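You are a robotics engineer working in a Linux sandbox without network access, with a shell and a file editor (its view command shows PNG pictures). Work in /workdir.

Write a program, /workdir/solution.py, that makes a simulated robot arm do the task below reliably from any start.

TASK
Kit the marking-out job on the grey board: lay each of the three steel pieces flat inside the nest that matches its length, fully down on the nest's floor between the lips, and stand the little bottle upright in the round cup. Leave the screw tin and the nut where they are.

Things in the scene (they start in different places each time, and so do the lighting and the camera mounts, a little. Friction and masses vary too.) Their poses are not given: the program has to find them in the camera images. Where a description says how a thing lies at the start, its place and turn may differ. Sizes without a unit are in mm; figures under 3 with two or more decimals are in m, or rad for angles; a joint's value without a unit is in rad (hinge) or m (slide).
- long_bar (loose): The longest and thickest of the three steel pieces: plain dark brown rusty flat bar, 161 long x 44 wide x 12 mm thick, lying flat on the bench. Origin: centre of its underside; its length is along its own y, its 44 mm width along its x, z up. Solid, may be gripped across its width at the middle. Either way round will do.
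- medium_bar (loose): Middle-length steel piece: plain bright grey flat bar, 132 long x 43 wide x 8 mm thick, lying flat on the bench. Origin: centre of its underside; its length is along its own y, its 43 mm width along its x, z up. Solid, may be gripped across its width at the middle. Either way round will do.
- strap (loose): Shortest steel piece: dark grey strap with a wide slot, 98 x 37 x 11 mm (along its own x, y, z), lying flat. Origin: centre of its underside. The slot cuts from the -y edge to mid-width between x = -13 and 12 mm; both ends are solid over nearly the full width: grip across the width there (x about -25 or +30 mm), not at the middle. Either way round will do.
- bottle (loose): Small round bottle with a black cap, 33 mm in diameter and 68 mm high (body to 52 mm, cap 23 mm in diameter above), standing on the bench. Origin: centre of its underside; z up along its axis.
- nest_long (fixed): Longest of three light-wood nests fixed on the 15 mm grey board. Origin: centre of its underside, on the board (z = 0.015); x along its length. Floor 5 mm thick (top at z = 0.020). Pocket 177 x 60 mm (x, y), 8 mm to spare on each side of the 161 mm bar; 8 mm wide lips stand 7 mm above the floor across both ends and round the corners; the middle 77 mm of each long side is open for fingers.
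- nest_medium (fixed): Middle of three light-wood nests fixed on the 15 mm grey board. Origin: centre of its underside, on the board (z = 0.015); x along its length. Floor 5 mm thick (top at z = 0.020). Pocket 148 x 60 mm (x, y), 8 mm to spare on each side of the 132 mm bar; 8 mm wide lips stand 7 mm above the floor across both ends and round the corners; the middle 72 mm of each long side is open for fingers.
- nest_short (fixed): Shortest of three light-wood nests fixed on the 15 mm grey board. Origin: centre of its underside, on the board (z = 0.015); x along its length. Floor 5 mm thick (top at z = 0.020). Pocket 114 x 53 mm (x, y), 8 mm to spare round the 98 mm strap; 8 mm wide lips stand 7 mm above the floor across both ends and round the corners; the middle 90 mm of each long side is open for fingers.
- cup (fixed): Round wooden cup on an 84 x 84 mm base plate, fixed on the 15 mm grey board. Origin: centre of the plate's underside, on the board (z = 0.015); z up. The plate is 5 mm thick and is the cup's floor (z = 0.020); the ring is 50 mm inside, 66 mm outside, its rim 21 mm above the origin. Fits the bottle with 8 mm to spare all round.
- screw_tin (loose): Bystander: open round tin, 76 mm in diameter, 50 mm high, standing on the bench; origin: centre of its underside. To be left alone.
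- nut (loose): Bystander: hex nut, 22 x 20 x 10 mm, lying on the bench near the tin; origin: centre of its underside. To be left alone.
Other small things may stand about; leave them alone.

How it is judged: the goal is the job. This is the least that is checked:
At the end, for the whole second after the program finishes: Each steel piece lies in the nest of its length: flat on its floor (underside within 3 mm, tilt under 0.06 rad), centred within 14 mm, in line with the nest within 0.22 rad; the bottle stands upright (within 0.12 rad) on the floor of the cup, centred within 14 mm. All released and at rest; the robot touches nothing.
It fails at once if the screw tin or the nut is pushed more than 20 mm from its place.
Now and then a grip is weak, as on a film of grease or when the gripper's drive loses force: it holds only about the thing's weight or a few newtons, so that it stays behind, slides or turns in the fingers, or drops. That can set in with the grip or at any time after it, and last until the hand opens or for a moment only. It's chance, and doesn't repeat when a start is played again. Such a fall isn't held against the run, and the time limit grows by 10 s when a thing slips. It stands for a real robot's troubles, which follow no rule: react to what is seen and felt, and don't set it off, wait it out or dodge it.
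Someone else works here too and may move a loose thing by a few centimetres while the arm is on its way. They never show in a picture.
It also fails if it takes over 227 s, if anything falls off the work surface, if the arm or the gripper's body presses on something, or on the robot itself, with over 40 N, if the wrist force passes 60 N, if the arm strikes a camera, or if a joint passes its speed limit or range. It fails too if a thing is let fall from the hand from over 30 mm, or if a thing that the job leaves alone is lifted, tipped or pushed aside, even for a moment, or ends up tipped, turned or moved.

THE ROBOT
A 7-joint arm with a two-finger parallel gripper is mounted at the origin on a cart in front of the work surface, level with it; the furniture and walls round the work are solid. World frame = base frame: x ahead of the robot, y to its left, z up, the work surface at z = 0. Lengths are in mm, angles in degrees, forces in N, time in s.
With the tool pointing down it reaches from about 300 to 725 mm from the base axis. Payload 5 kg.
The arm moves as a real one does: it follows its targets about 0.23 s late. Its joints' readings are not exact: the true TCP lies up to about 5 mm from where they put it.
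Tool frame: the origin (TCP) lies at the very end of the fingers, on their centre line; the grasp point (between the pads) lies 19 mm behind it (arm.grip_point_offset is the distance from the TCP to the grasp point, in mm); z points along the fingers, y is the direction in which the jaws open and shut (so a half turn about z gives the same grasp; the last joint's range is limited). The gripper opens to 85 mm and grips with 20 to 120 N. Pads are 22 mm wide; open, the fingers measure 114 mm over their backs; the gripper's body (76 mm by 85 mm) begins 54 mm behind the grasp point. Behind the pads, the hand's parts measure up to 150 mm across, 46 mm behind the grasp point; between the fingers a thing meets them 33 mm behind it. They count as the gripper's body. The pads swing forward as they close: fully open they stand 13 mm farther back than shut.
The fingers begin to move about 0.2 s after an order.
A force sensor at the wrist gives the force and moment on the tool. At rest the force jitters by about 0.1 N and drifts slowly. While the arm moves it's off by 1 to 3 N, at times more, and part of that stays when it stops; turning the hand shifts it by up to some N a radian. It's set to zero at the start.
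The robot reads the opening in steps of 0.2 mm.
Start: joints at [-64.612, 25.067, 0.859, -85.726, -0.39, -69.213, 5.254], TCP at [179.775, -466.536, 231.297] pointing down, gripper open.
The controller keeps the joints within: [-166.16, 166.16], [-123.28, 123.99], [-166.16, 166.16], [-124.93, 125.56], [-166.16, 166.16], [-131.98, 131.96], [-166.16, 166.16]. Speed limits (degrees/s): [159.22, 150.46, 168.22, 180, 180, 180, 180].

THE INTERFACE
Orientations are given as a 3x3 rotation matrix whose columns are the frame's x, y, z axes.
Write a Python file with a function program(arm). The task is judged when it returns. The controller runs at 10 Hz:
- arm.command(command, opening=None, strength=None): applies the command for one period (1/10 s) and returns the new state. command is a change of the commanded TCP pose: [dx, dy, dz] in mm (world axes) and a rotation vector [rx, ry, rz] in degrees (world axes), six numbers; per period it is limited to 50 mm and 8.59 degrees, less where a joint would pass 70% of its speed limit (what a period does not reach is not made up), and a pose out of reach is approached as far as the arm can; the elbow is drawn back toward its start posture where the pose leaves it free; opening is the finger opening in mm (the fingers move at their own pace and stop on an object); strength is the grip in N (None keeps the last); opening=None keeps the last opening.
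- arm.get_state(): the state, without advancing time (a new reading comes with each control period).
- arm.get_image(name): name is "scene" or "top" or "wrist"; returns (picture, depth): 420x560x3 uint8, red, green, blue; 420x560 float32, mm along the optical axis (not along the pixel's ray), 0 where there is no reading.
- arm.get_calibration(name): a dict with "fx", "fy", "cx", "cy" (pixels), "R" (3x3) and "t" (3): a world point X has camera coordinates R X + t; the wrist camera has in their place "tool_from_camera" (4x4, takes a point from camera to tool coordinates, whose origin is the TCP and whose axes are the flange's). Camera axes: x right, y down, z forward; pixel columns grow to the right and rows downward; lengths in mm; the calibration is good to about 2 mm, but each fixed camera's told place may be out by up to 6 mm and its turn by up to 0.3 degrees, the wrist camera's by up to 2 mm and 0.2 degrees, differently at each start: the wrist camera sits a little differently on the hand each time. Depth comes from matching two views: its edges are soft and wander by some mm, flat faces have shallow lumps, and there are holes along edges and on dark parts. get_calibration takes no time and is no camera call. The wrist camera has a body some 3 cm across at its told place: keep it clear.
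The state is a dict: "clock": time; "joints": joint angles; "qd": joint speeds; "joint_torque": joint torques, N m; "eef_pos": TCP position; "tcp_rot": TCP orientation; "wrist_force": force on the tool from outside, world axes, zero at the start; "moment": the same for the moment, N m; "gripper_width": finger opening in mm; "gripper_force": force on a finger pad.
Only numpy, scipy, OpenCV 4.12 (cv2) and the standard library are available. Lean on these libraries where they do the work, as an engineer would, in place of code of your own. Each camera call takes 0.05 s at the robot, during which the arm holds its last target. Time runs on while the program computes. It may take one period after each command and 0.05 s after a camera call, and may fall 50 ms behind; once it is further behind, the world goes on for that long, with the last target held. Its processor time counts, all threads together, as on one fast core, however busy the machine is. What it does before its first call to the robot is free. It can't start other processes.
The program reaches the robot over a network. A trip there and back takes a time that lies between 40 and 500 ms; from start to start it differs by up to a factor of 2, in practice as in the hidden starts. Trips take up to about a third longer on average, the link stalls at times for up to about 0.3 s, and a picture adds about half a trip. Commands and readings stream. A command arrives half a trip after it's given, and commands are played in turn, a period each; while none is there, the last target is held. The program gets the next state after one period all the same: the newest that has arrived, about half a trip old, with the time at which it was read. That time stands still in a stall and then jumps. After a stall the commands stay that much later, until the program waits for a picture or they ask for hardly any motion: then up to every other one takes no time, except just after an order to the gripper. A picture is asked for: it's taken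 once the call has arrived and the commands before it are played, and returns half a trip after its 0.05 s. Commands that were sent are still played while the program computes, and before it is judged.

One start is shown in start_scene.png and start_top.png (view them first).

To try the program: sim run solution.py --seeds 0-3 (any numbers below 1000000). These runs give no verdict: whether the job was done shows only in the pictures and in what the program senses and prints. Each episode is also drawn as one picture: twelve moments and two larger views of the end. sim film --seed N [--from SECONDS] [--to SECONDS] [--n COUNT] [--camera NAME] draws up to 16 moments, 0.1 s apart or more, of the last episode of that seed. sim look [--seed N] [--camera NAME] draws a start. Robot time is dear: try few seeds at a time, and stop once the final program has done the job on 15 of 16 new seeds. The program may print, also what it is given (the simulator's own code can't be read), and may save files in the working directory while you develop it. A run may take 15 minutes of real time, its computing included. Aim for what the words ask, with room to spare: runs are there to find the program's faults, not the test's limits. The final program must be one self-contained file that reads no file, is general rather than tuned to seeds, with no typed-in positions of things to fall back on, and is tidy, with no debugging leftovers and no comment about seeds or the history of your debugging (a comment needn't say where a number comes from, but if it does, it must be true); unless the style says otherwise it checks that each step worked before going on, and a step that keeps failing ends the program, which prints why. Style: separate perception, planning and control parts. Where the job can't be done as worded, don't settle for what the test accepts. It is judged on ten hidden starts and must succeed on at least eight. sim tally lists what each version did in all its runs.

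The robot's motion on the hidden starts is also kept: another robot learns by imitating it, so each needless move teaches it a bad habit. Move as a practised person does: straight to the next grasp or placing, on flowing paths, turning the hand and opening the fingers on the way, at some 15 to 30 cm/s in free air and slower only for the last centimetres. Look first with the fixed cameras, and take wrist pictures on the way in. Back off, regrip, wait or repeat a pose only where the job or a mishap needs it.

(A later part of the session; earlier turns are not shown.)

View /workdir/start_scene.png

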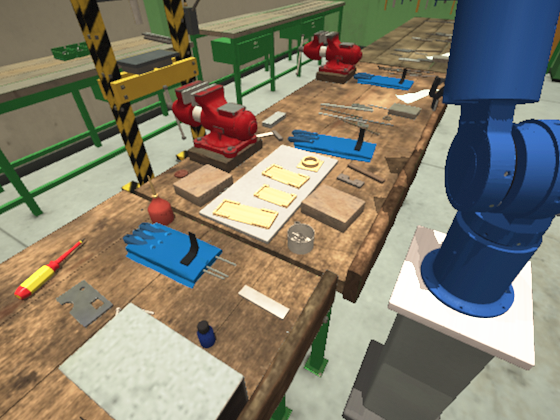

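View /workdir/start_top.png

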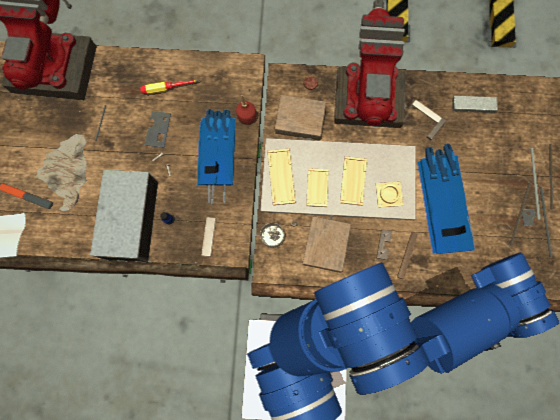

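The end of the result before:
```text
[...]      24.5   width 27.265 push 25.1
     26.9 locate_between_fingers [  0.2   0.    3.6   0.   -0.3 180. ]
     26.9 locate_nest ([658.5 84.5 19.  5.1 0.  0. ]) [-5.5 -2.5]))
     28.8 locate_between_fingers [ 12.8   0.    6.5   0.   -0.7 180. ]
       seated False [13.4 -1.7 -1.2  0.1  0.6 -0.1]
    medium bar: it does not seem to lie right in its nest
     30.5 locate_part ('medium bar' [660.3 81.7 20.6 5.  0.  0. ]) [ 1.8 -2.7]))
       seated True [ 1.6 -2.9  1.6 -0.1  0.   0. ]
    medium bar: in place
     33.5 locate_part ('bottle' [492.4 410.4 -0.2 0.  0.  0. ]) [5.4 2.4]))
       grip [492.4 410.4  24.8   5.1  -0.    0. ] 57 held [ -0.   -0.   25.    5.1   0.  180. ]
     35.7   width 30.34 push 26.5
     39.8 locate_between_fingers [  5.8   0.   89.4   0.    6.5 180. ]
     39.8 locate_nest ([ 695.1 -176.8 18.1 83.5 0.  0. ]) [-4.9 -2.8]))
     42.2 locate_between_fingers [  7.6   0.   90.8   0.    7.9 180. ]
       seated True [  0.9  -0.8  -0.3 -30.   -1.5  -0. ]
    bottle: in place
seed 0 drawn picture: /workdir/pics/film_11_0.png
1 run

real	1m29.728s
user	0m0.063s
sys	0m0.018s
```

```bash
cd /workdir; cat > lg.py <<'E'
import pickle,sys,numpy as np
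np.set_printoptions(suppress=True,precision=1,linewidth=200)
L=pickle.load(open(f'data/{sys.argv[1]}/log.pkl','rb'))
for h,o,s in L:
    if any(float(a.split('-')[0])<=s['clock']<=float(a.split('-')[1]) for a in sys.argv[2:]): print('%.2f'%s['clock'],h[:5],o,s['eef_pos'],s['wrist_force'],'%.1f %.1f'%(s['gripper_width'],s['gripper_force']))
E
python3 lg.py r49473 11.7-15.6 18.5-20.3 35-36.3
cat > wv.py <<'E'
import pickle,sys,numpy as np,cv2,solution as S
o=[]
for k in sys.argv[2:]:
    im,dep,cal,T=pickle.load(open(f'data/{sys.argv[1]}/w{int(k):02d}.pkl','rb'))
    W=S.apply(T@cal['tool_from_camera'],S.camera_points(dep,cal))
    z=cv2.applyColorMap(np.clip((W[...,2]+5)*255/70,0,255).astype(np.uint8),cv2.COLORMAP_TURBO); z[dep==0]=0
    v=S.WristView(im,dep,cal,T); c=np.full((420,560,3),255,'u1'); q=v.local[abs(v.local[:,1])<6]
    cv2.line(c,(200,0),(200,420),(0,0,255));cv2.line(c,(0,150),(560,150),(0,0,255))
    for p in q: cv2.circle(c,(int(200+2.5*p[0]),int(150+2.5*p[2])),1,(0,0,0),-1)
    o.append(np.hstack([im[...,::-1],z,c]))
cv2.imwrite('pics/a.png',np.vstack(o))
E
ls data/r49473; python3 wv.py r49473 2 9 12 13
```

View /workdir/pics/a.png

```text
11.72 [ 365.  -252.2   94.2  -23.8    0. ] 42.5 [ 465.5 -258.2   70.8] [-0.8 -0.9  0.8] 42.4 0.0
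11.83 [ 362.3 -251.9   94.9  -24.    -0. ] 42.5 [ 442.1 -256.3   76.4] [-1.5 -0.7 -0.2] 42.4 0.0
11.93 [ 362.3 -251.9   94.9  -24.    -0. ] 42.5 [ 422.3 -254.6   81. ] [-0.5 -1.   0.3] 42.4 0.0
12.03 [ 362.3 -251.9   94.9  -24.    -0. ] 42.5 [ 400.7 -252.8   86.3] [-1.4 -0.8 -0.6] 42.4 0.0
12.13 [ 362.3 -251.9   94.9  -24.    -0. ] 42.5 [ 384.6 -251.5   90.4] [-1.2 -0.2 -0.4] 42.4 0.0
12.81 [ 362.5 -252.2   92.8  -23.9    0. ] 42.5 [ 362.6 -252.    95.1] [-0.4  0.5 -0. ] 42.4 0.0
12.90 [ 362.9 -253.1   86.7  -23.7    0. ] 42.5 [ 362.5 -252.2   95.3] [-0.6  0.2  0.1] 42.4 0.0
13.00 [ 363.7 -254.7   76.4  -23.4    0. ] 42.5 [ 362.5 -252.2   95.3] [-0.6 -0.1 -0.1] 42.4 0.0
13.11 [ 364.7 -256.6   62.4  -23.     0. ] 42.5 [ 362.4 -252.2   95.3] [-0.6  0.1 -0.2] 42.4 0.0
13.20 [ 365.6 -258.4   47.2  -22.7    0. ] 42.5 [ 362.6 -252.4   95.3] [-0.6  0.1  0.2] 42.4 0.0
13.31 [ 366.2 -259.6   33.5  -22.4    0. ] 42.5 [ 363.4 -253.4   95.1] [-0.7 -0.1 -0.1] 42.4 0.0
13.40 [ 366.5 -260.2   22.3  -22.3    0. ] 42.5 [ 364.4 -255.3   93.6] [-0.9  0.1  0.5] 42.4 0.0
13.50 [ 366.6 -260.3   13.8  -22.3    0. ] 42.5 [ 364.2 -257.8   86.6] [-1.   0.3  0.4] 42.4 0.0
13.60 [ 366.6 -260.3    8.   -22.3    0. ] 42.5 [ 363.1 -259.8   73.9] [-1.2 -0.2 -0.3] 42.4 0.0
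13.71 [ 366.6 -260.3    4.9  -22.3    0. ] 42.5 [ 363.7 -259.6   57.2] [-1.2 -0.1 -0.2] 42.4 0.0
13.80 [ 366.6 -260.3    3.4  -22.3    0. ] 42.5 [ 364.3 -260.    44. ] [-1.3 -0.8  0.4] 42.4 0.0
13.91 [ 366.6 -260.3    2.9  -22.3   -0. ] 42.5 [ 364.5 -260.8   30.8] [-1.3 -0.5 -0. ] 42.4 0.0
14.00 [ 366.6 -260.3    2.9  -22.3   -0. ] 0 [ 365.  -261.    21.8] [-0.9  0.3  0.4] 42.4 0.0
14.10 [ 366.6 -260.3    2.9  -22.3   -0. ] 0 [ 365.7 -260.7   14.4] [-1.2  0.2  0.5] 42.4 0.0
14.20 [ 366.6 -260.3    2.9  -22.3   -0. ] 0 [ 366.2 -260.6    9.5] [-0.8  0.  -0.2] 42.4 0.0
14.30 [ 366.6 -260.3    2.9  -22.3   -0. ] 0 [ 366.5 -260.7    6.6] [-0.9  0.1 -0.1] 42.4 0.0
14.41 [ 366.6 -260.3    2.9  -22.3   -0. ] 0 [ 366.7 -260.8    5.1] [-0.9 -0.2  0.1] 42.4 0.0
14.50 [ 366.6 -260.3    2.9  -22.3   -0. ] 0 [ 366.8 -260.8    4.4] [-0.9  0.  -0.1] 37.7 0.0
14.60 [ 366.6 -260.3    2.9  -22.3   -0. ] 0 [ 366.9 -260.7    4. ] [-0.1  1.3  2.4] 23.0 1.7
14.70 [ 366.6 -260.3    2.9  -22.3   -0. ] 0 [ 366.9 -260.7    4.1] [-4.3  4.1 42.2] 17.8 61.0
14.80 [ 366.6 -260.3    2.9  -22.3   -0. ] 0 [ 366.9 -260.7    4.1] [-4.7  3.8 41.5] 17.8 61.0
14.91 [ 366.6 -260.3    5.   -22.3    0. ] 0 [ 366.9 -260.7    4.1] [-5.7  1.8 41.9] 17.8 61.0
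15.00 [ 367.6 -259.4   10.7  -22.2    0. ] 0 [ 366.9 -260.7    4.1] [-6.4 -0.3 42.2] 17.8 61.0
15.10 [ 371.9 -255.7   19.   -22.     0. ] 0 [ 366.9 -260.7    4.1] [-6.1 -0.  42.3] 17.8 61.0
15.21 [ 380.3 -248.5   29.4  -21.5    0. ] 0 [ 366.9 -260.6    4. ] [-8.  -4.3 42.7] 17.8 61.1
15.30 [ 392.8 -237.7   39.7  -20.9    0. ] 0 [ 367.  -260.6    4.1] [-7.8 -4.3 42.8] 17.8 61.1
15.40 [ 408.5 -224.1   48.5  -20.1    0. ] 0 [ 366.9 -260.6    4.1] [-8.  -4.2 42.9] 17.8 61.1
15.50 [ 425.3 -209.7   56.4  -19.2    0. ] 0 [ 366.6 -259.8    4.3] [-0.  -1.5 -2.5] 17.8 58.7
15.60 [ 442.2 -195.1   63.5  -18.3    0. ] 0 [ 365.2 -254.7    7.6] [-1.9 -0.8 -3.8] 17.8 58.7
18.55 [629.7 -49.1  25.8  -9.7   0. ] 0 [622.1 -42.9  70.6] [-1.4  0.1 -2.1] 17.8 58.8
18.65 [629.7 -49.1  24.3  -9.7   0. ] 0 [625.1 -44.5  61. ] [-1.3  0.3 -3.4] 17.8 58.8
18.75 [629.7 -49.1  23.8  -9.7  -0. ] 0 [626.8 -46.9  50.2] [-0.9 -0.6 -2.7] 17.8 58.8
18.84 [629.7 -49.1  23.8  -9.7  -0. ] 32.5 [627.7 -48.5  41.4] [-1.6  0.1 -3.6] 17.8 58.8
18.94 [629.7 -49.1  23.8  -9.7  -0. ] 32.5 [629.2 -49.1  34.7] [-0.8 -0.4 -3.2] 17.8 58.8
19.05 [629.7 -49.1  23.8  -9.7  -0. ] 32.5 [630.7 -49.3  30.5] [-0.8 -0.6 -3.1] 17.8 58.8
19.71 [629.7 -49.1  25.9  -9.7   0. ] 32.5 [630.  -50.3  24.8] [-1.2 -0.2  0.3] 32.6 0.0
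19.82 [628.6 -47.3  30.8  -9.8   0. ] 32.5 [630.  -49.5  24.5] [-1.2 -0.3  0.2] 32.6 0.0
19.92 [625.1 -41.3  37.   -9.8   0. ] 32.5 [629.9 -49.1  24.3] [-1.  -0.2 -0. ] 32.6 0.0
20.02 [618.7 -30.3  44.2  -9.9   0. ] 32.5 [629.9 -49.1  24.3] [-1.  -0.1 -0.1] 32.6 0.0
20.12 [609.4 -14.5  50.2 -10.    0. ] 32.5 [629.9 -49.2  24.3] [-1.2 -0.2  0.1] 32.6 0.0
20.23 [598.3   4.3  54.2 -10.2   0. ] 54 [629.9 -49.1  24.3] [-1.1 -0.1  0. ] 32.6 0.0
35.02 [492.4 410.4  24.8   5.1  -0. ] 0 [492.9 412.8  35.8] [-1.2 -0.5 -0.9] 57.0 0.0
35.12 [492.4 410.4  24.8   5.1  -0. ] 0 [493.4 413.7  32. ] [-0.6 -0.6  0. ] 57.0 0.0
35.22 [492.4 410.4  24.8   5.1  -0. ] 0 [492.6 413.3  28.7] [-1.5 -0.5 -0.1] 57.0 0.0
35.33 [492.4 410.4  24.8   5.1  -0. ] 0 [492.3 411.9  26.7] [-1.5 -0.6  0.2] 57.0 0.0
35.42 [492.4 410.4  24.8   5.1  -0. ] 0 [493.2 410.4  26.2] [-1.2 -1.  -0.2] 51.0 0.0
35.52 [492.4 410.4  24.8   5.1  -0. ] 0 [493.7 409.6  26. ] [-1.2 -0.8  0.1] 36.3 0.0
35.62 [492.4 410.4  24.8   5.1  -0. ] 0 [494.  409.5  26.2] [-5.1  1.1 26.1] 30.3 58.0
35.73 [492.4 410.4  24.8   5.1  -0. ] 0 [493.9 409.5  26.2] [-4.7  1.5 26.6] 30.3 58.1
35.82 [492.4 410.4  26.9   5.1  -0. ] 0 [494.  409.5  26.2] [-5.3  1.4 26.6] 30.3 58.1
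35.92 [493.  408.6  32.3   5.1  -0. ] 0 [494.  409.4  26.2] [-5.2  1.4 26.5] 30.3 58.1
36.02 [495.  402.5  39.9   5.4  -0. ] 0 [494.  409.5  26.2] [-5.2  1.3 26.5] 30.3 58.1
36.12 [498.8 391.   49.1   5.9  -0. ] 0 [494.  409.4  26.2] [-4.9  1.3 26.6] 30.3 58.1
36.22 [504.3 374.2  58.    6.5  -0. ] 0 [494.2 409.1  26.2] [-4.2  3.  22.5] 30.3 57.7
f01.pkl
f02.pkl
log.pkl
w01.pkl
w02.pkl
w03.pkl
w04.pkl
w05.pkl
w06.pkl
w07.pkl
w08.pkl
w09.pkl
w10.pkl
w11.pkl
w12.pkl
w13.pkl
```

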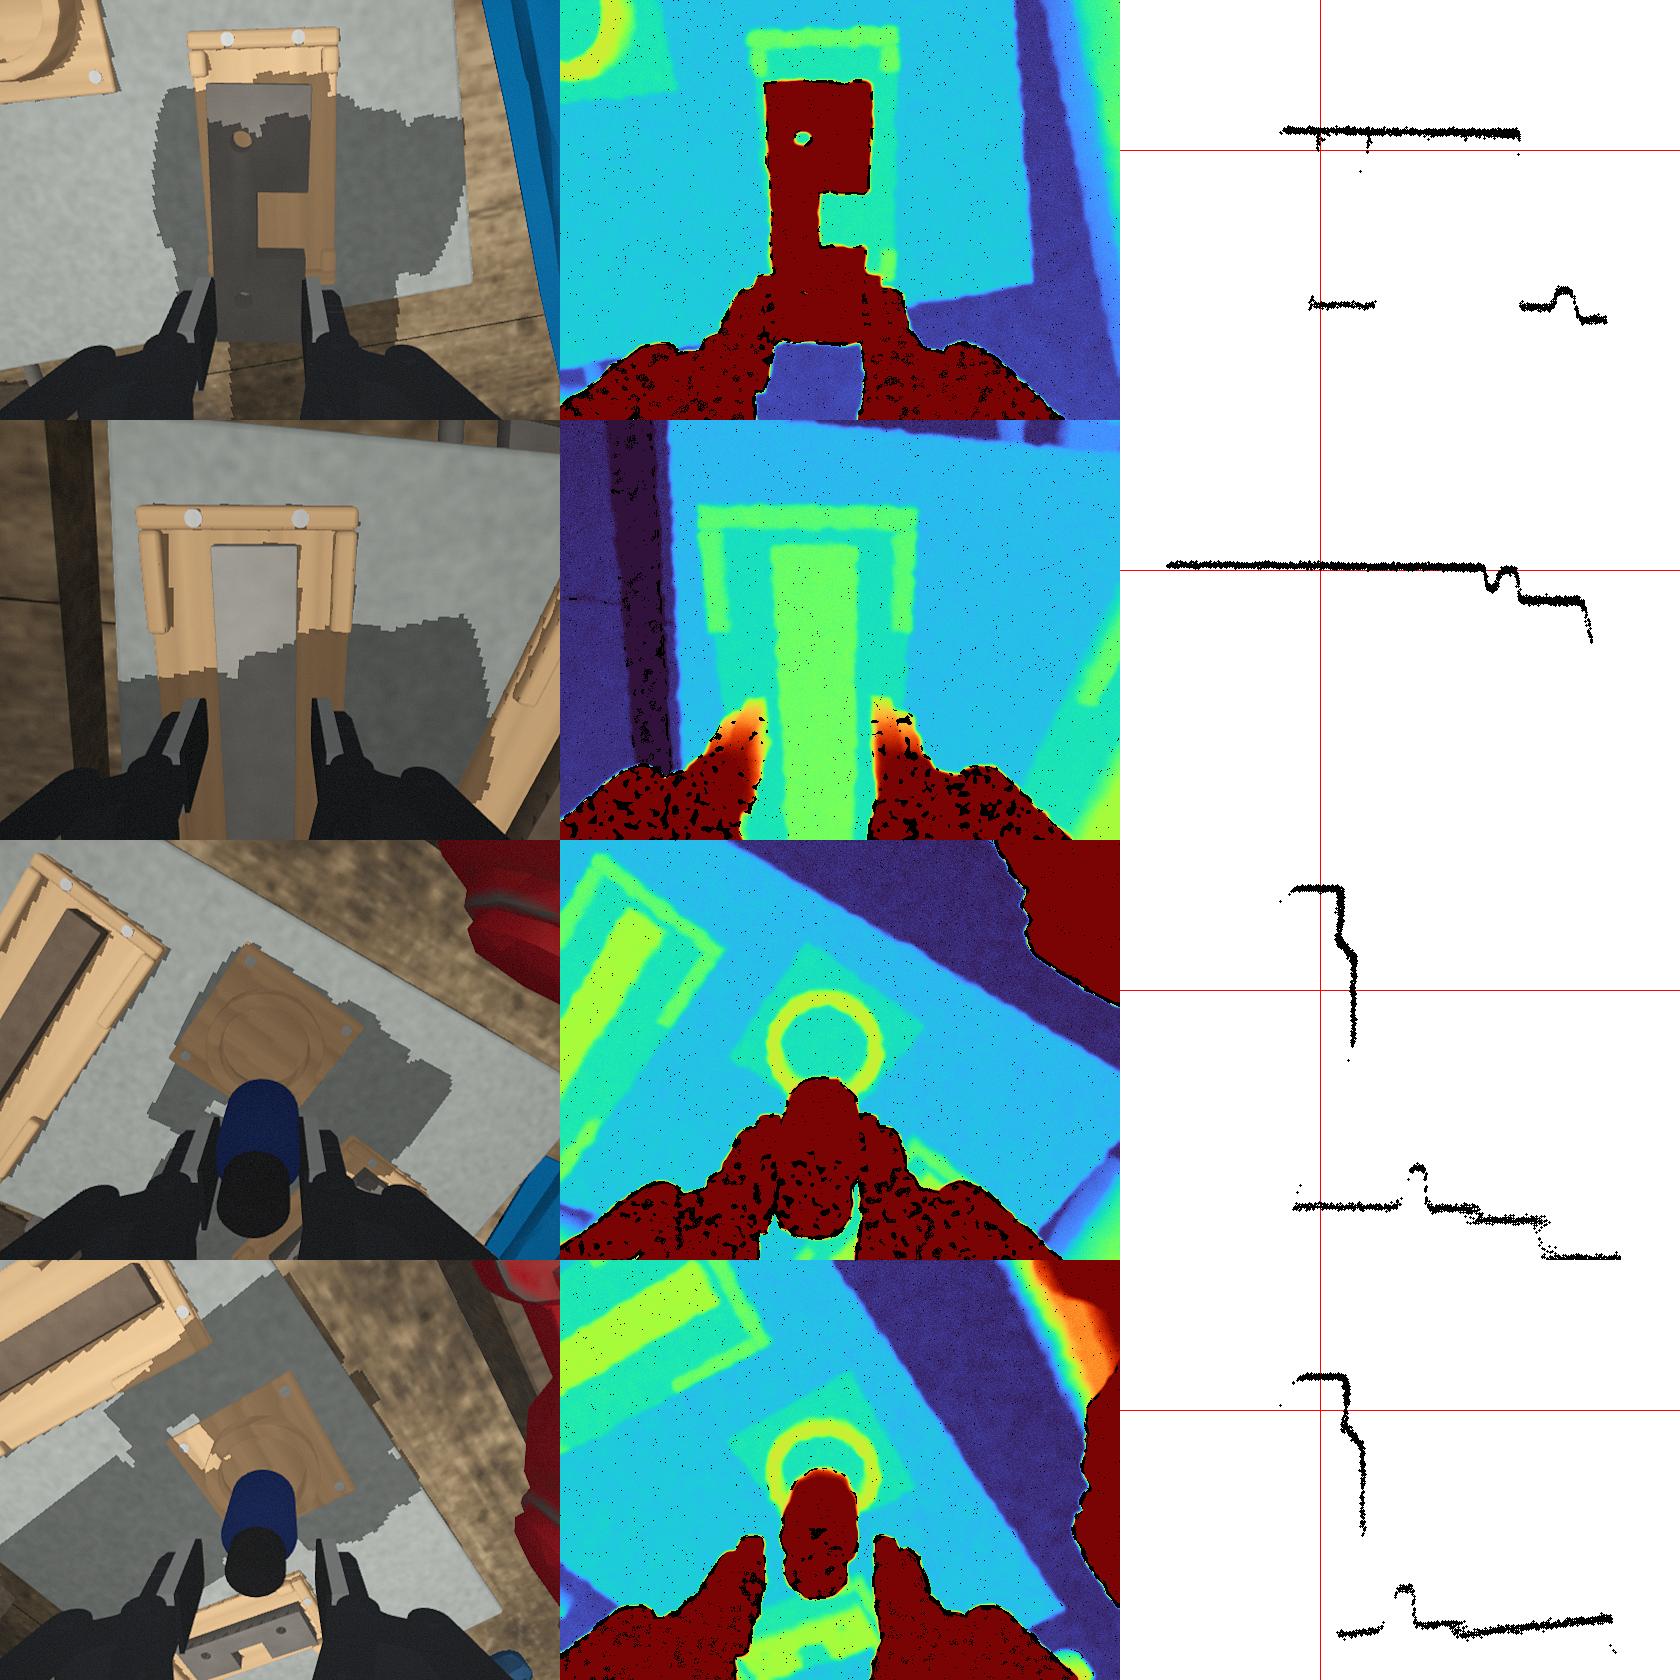

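```bash
cd /workdir; python3 lg.py r49473 2.2-4.6 7.2-8.8 21.4-22.9 5.2-6.6
```

```text
2.20 [ 271.5 -423.   156.   -31.3   -0. ] 59 [ 191.5 -462.4  222.5] [-1.4 -0.1  0.1] 85.1 0.0
2.29 [ 286.8 -415.8  143.5  -25.1   -0. ] 59 [ 202.  -457.8  216.1] [-0.1  0.6  0.2] 85.1 0.0
2.40 [ 302.1 -408.6  131.1  -18.8   -0. ] 59 [ 216.4 -452.   206.8] [-0.5  0.  -0.4] 85.1 0.0
2.49 [ 317.4 -401.4  118.6  -12.5   -0. ] 59 [ 229.7 -446.   196.4] [-1.4 -0.1 -0.5] 80.6 0.0
2.59 [ 330.8 -395.1  107.7   -7.    -0. ] 59 [ 244.7 -439.   184. ] [-1.3 -0.1 -0.1] 67.0 0.0
2.68 [ 340.3 -390.6   99.9   -3.1   -0. ] 59 [ 258.7 -432.5  172.6] [-0.9 -0.  -0.7] 59.0 0.0
2.79 [ 346.1 -387.9   95.3   -0.8   -0. ] 59 [ 275.3 -424.9  159.3] [-0.4  0.3 -0.8] 59.0 0.0
2.89 [ 348.  -387.    93.7   -0.    -0. ] 59 [ 290.6 -417.9  146.9] [-0.9 -1.1  0.4] 59.0 0.0
3.00 [ 348.  -387.    93.7   -0.    -0. ] 59 [ 307.1 -410.2  133.6] [-1.5 -1.6  0.2] 59.0 0.0
3.09 [ 348.  -387.    93.7   -0.    -0. ] 59 [ 320.1 -403.8  123. ] [-0.7  1.1  0.1] 59.0 0.0
3.19 [ 348.  -387.    93.7   -0.    -0. ] 59 [ 332.  -397.8  113.3] [-0.9 -0.8 -0.1] 59.0 0.0
3.87 [ 348.2 -387.1   91.6    0.     0. ] 59 [ 346.8 -387.2   94.2] [-1.2 -0.6 -0.2] 59.0 0.0
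3.97 [ 348.7 -387.5   85.3    0.1    0. ] 59 [ 347.7 -387.3   94.3] [-1.3 -0.5 -0.2] 59.0 0.0
4.07 [ 349.7 -388.1   74.7    0.2    0. ] 59 [ 348.  -387.1   94.2] [-1.3 -0.2  0.3] 59.0 0.0
4.17 [ 350.9 -388.9   60.3    0.4    0. ] 59 [ 348.3 -387.1   94.2] [-1.4 -0.3 -0. ] 59.0 0.0
4.27 [ 352.  -389.6   44.7    0.5    0. ] 59 [ 348.4 -387.2   94. ] [-1.2 -0.4  0.1] 59.0 0.0
4.38 [ 352.7 -390.1   30.5    0.6    0. ] 59 [ 348.5 -387.9   92.5] [-1.5 -0.2  0.1] 59.0 0.0
4.47 [ 353.1 -390.3   18.9    0.7    0. ] 59 [ 349.  -388.5   88.2] [-1.   0.1 -0. ] 59.0 0.0
4.57 [ 353.2 -390.3   10.1    0.7    0. ] 59 [ 350.2 -389.3   81.3] [-0.9 -0.3  0.1] 59.0 0.0
5.28 [ 353.2 -390.3   -1.1    0.7   -0. ] 0 [ 352.7 -391.     5.3] [-1.2 -0.8 -0.3] 59.0 0.0
5.36 [ 353.2 -390.3   -1.1    0.7   -0. ] 0 [ 352.4 -390.9    2.7] [-1.3 -0.3  0.1] 59.0 0.0
5.46 [ 353.2 -390.3   -1.1    0.7   -0. ] 0 [ 352.  -390.1    0.7] [-1.4 -0.8 -0. ] 59.0 0.0
5.57 [ 353.2 -390.3   -1.1    0.7   -0. ] 0 [ 351.4 -389.2   -0.4] [-1.3 -0.7 -0.1] 54.3 0.0
5.67 [ 353.2 -390.3   -1.1    0.7   -0. ] 0 [ 351.2 -388.9   -1. ] [-1.  -0.3 -0.1] 38.3 0.0
5.77 [ 353.2 -390.3   -1.1    0.7   -0. ] 0 [ 352.2 -390.2   -0.4] [-0.1 -1.6 -1.2] 32.6 59.6
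5.88 [ 353.2 -390.3   -1.1    0.7   -0. ] 0 [ 352.4 -390.2   -0.5] [-2.6 -0.3  7.2] 32.6 60.6
5.97 [ 353.2 -390.3    1.     0.7    0. ] 0 [ 352.7 -390.4   -0.5] [-2.1  0.1  5.5] 32.6 60.4
6.08 [ 354.7 -389.4    6.4    0.6    0. ] 0 [ 352.8 -390.5   -0.5] [-1.3 -0.5  2. ] 32.6 57.9
6.17 [ 360.3 -386.1   13.6    0.3    0. ] 0 [ 352.9 -390.4   -0.7] [-1.5 -0.3 -0.5] 34.0 17.7
6.27 [ 370.8 -379.7   22.3   -0.4    0. ] 0 [ 353.2 -390.6   -0.7] [-1.6 -0.4  0.6] 34.2 13.1
6.38 [ 386.1 -370.5   30.2   -1.3    0. ] 0 [ 353.5 -390.8   -0.5] [-1.1 -0.1 -1.4] 34.2 13.0
6.46 [ 404.9 -359.2   36.2   -2.4    0. ] 0 [ 354.1 -391.1   -0.1] [-1.5 -0.4 -1.2] 34.2 12.8
6.57 [ 424.5 -347.4   41.7   -3.6    0. ] 0 [ 354.2 -389.6    0.8] [-2.  -1.1 -1.7] 34.2 12.1
7.27 [ 552.1 -270.6   77.5  -11.4    0. ] 0 [ 452.8 -335.3   54.9] [-1.7  0.2 -2.1] 32.2 61.2
7.37 [ 559.4 -266.2   79.6  -11.9    0. ] 0 [ 472.1 -324.    61.3] [-0.8 -0.1 -1.9] 32.2 61.2
7.47 [ 561.9 -264.7   80.3  -12.    -0. ] 0 [ 492.2 -311.8   67.2] [-1.4  0.2 -2.2] 32.2 61.2
7.58 [ 561.9 -264.7   80.3  -12.    -0. ] 0 [ 510.2 -301.2   72.7] [-0.8 -0.1 -2.9] 32.2 61.2
7.67 [ 561.9 -264.7   80.3  -12.    -0. ] 0 [ 526.4 -291.5   77.5] [-1.5 -0.1 -2.8] 32.2 61.2
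7.77 [ 561.9 -264.7   80.3  -12.    -0. ] 0 [ 541.8 -281.6   81.5] [-0.8  0.3 -2. ] 32.2 61.2
8.55 [ 562.4 -265.3   78.4  -11.9    0. ] 0 [ 561.7 -265.5   81. ] [-1.3 -0.3 -2.1] 32.2 61.2
8.63 [ 563.5 -266.6   72.9  -11.5    0. ] 0 [ 561.7 -265.5   80.9] [-1.1 -0.4 -2.3] 32.2 61.2
8.74 [ 564.9 -268.2   64.3  -11.2    0. ] 0 [ 561.7 -265.4   80.9] [-1.2 -0.4 -1.9] 32.2 61.2
21.43 [473.8 216.7  93.1 -12.    0. ] 54 [523.8 128.5  78. ] [-0.7  0.4 -0.2] 53.9 0.0
21.52 [472.3 219.1  93.6 -12.   -0. ] 54 [513.3 146.2  81.3] [-1.6 -0.5 -0.1] 53.9 0.0
21.62 [472.3 219.1  93.6 -12.   -0. ] 54 [501.9 165.4  84.9] [-1.1  0.3 -0.1] 53.9 0.0
21.73 [472.3 219.1  93.6 -12.   -0. ] 54 [490.6 184.8  88.5] [-1.1  0.1  0.6] 53.9 0.0
21.82 [472.3 219.1  93.6 -12.   -0. ] 54 [482.2 199.8  91.3] [-0.4  0.1 -0.2] 53.9 0.0
22.49 [472.7 219.   91.5 -12.1   0. ] 54 [472.3 218.   93.8] [-1.  -0.1 -0.2] 53.9 0.0
22.60 [474.  218.5  85.4 -12.3   0. ] 54 [472.2 218.3  93.8] [-1.1 -0.  -0. ] 53.9 0.0
22.69 [476.  217.8  75.2 -12.6   0. ] 54 [472.1 218.4  93.8] [-1.5 -0.5 -0. ] 53.9 0.0
22.79 [478.6 216.8  61.2 -13.1   0. ] 54 [472.6 218.8  93.8] [-0.9 -0.2 -0.3] 53.9 0.0
22.89 [481.  215.9  46.1 -13.5   0. ] 54 [472.6 218.8  93.8] [-0.8 -0.   0. ] 53.9 0.0
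```

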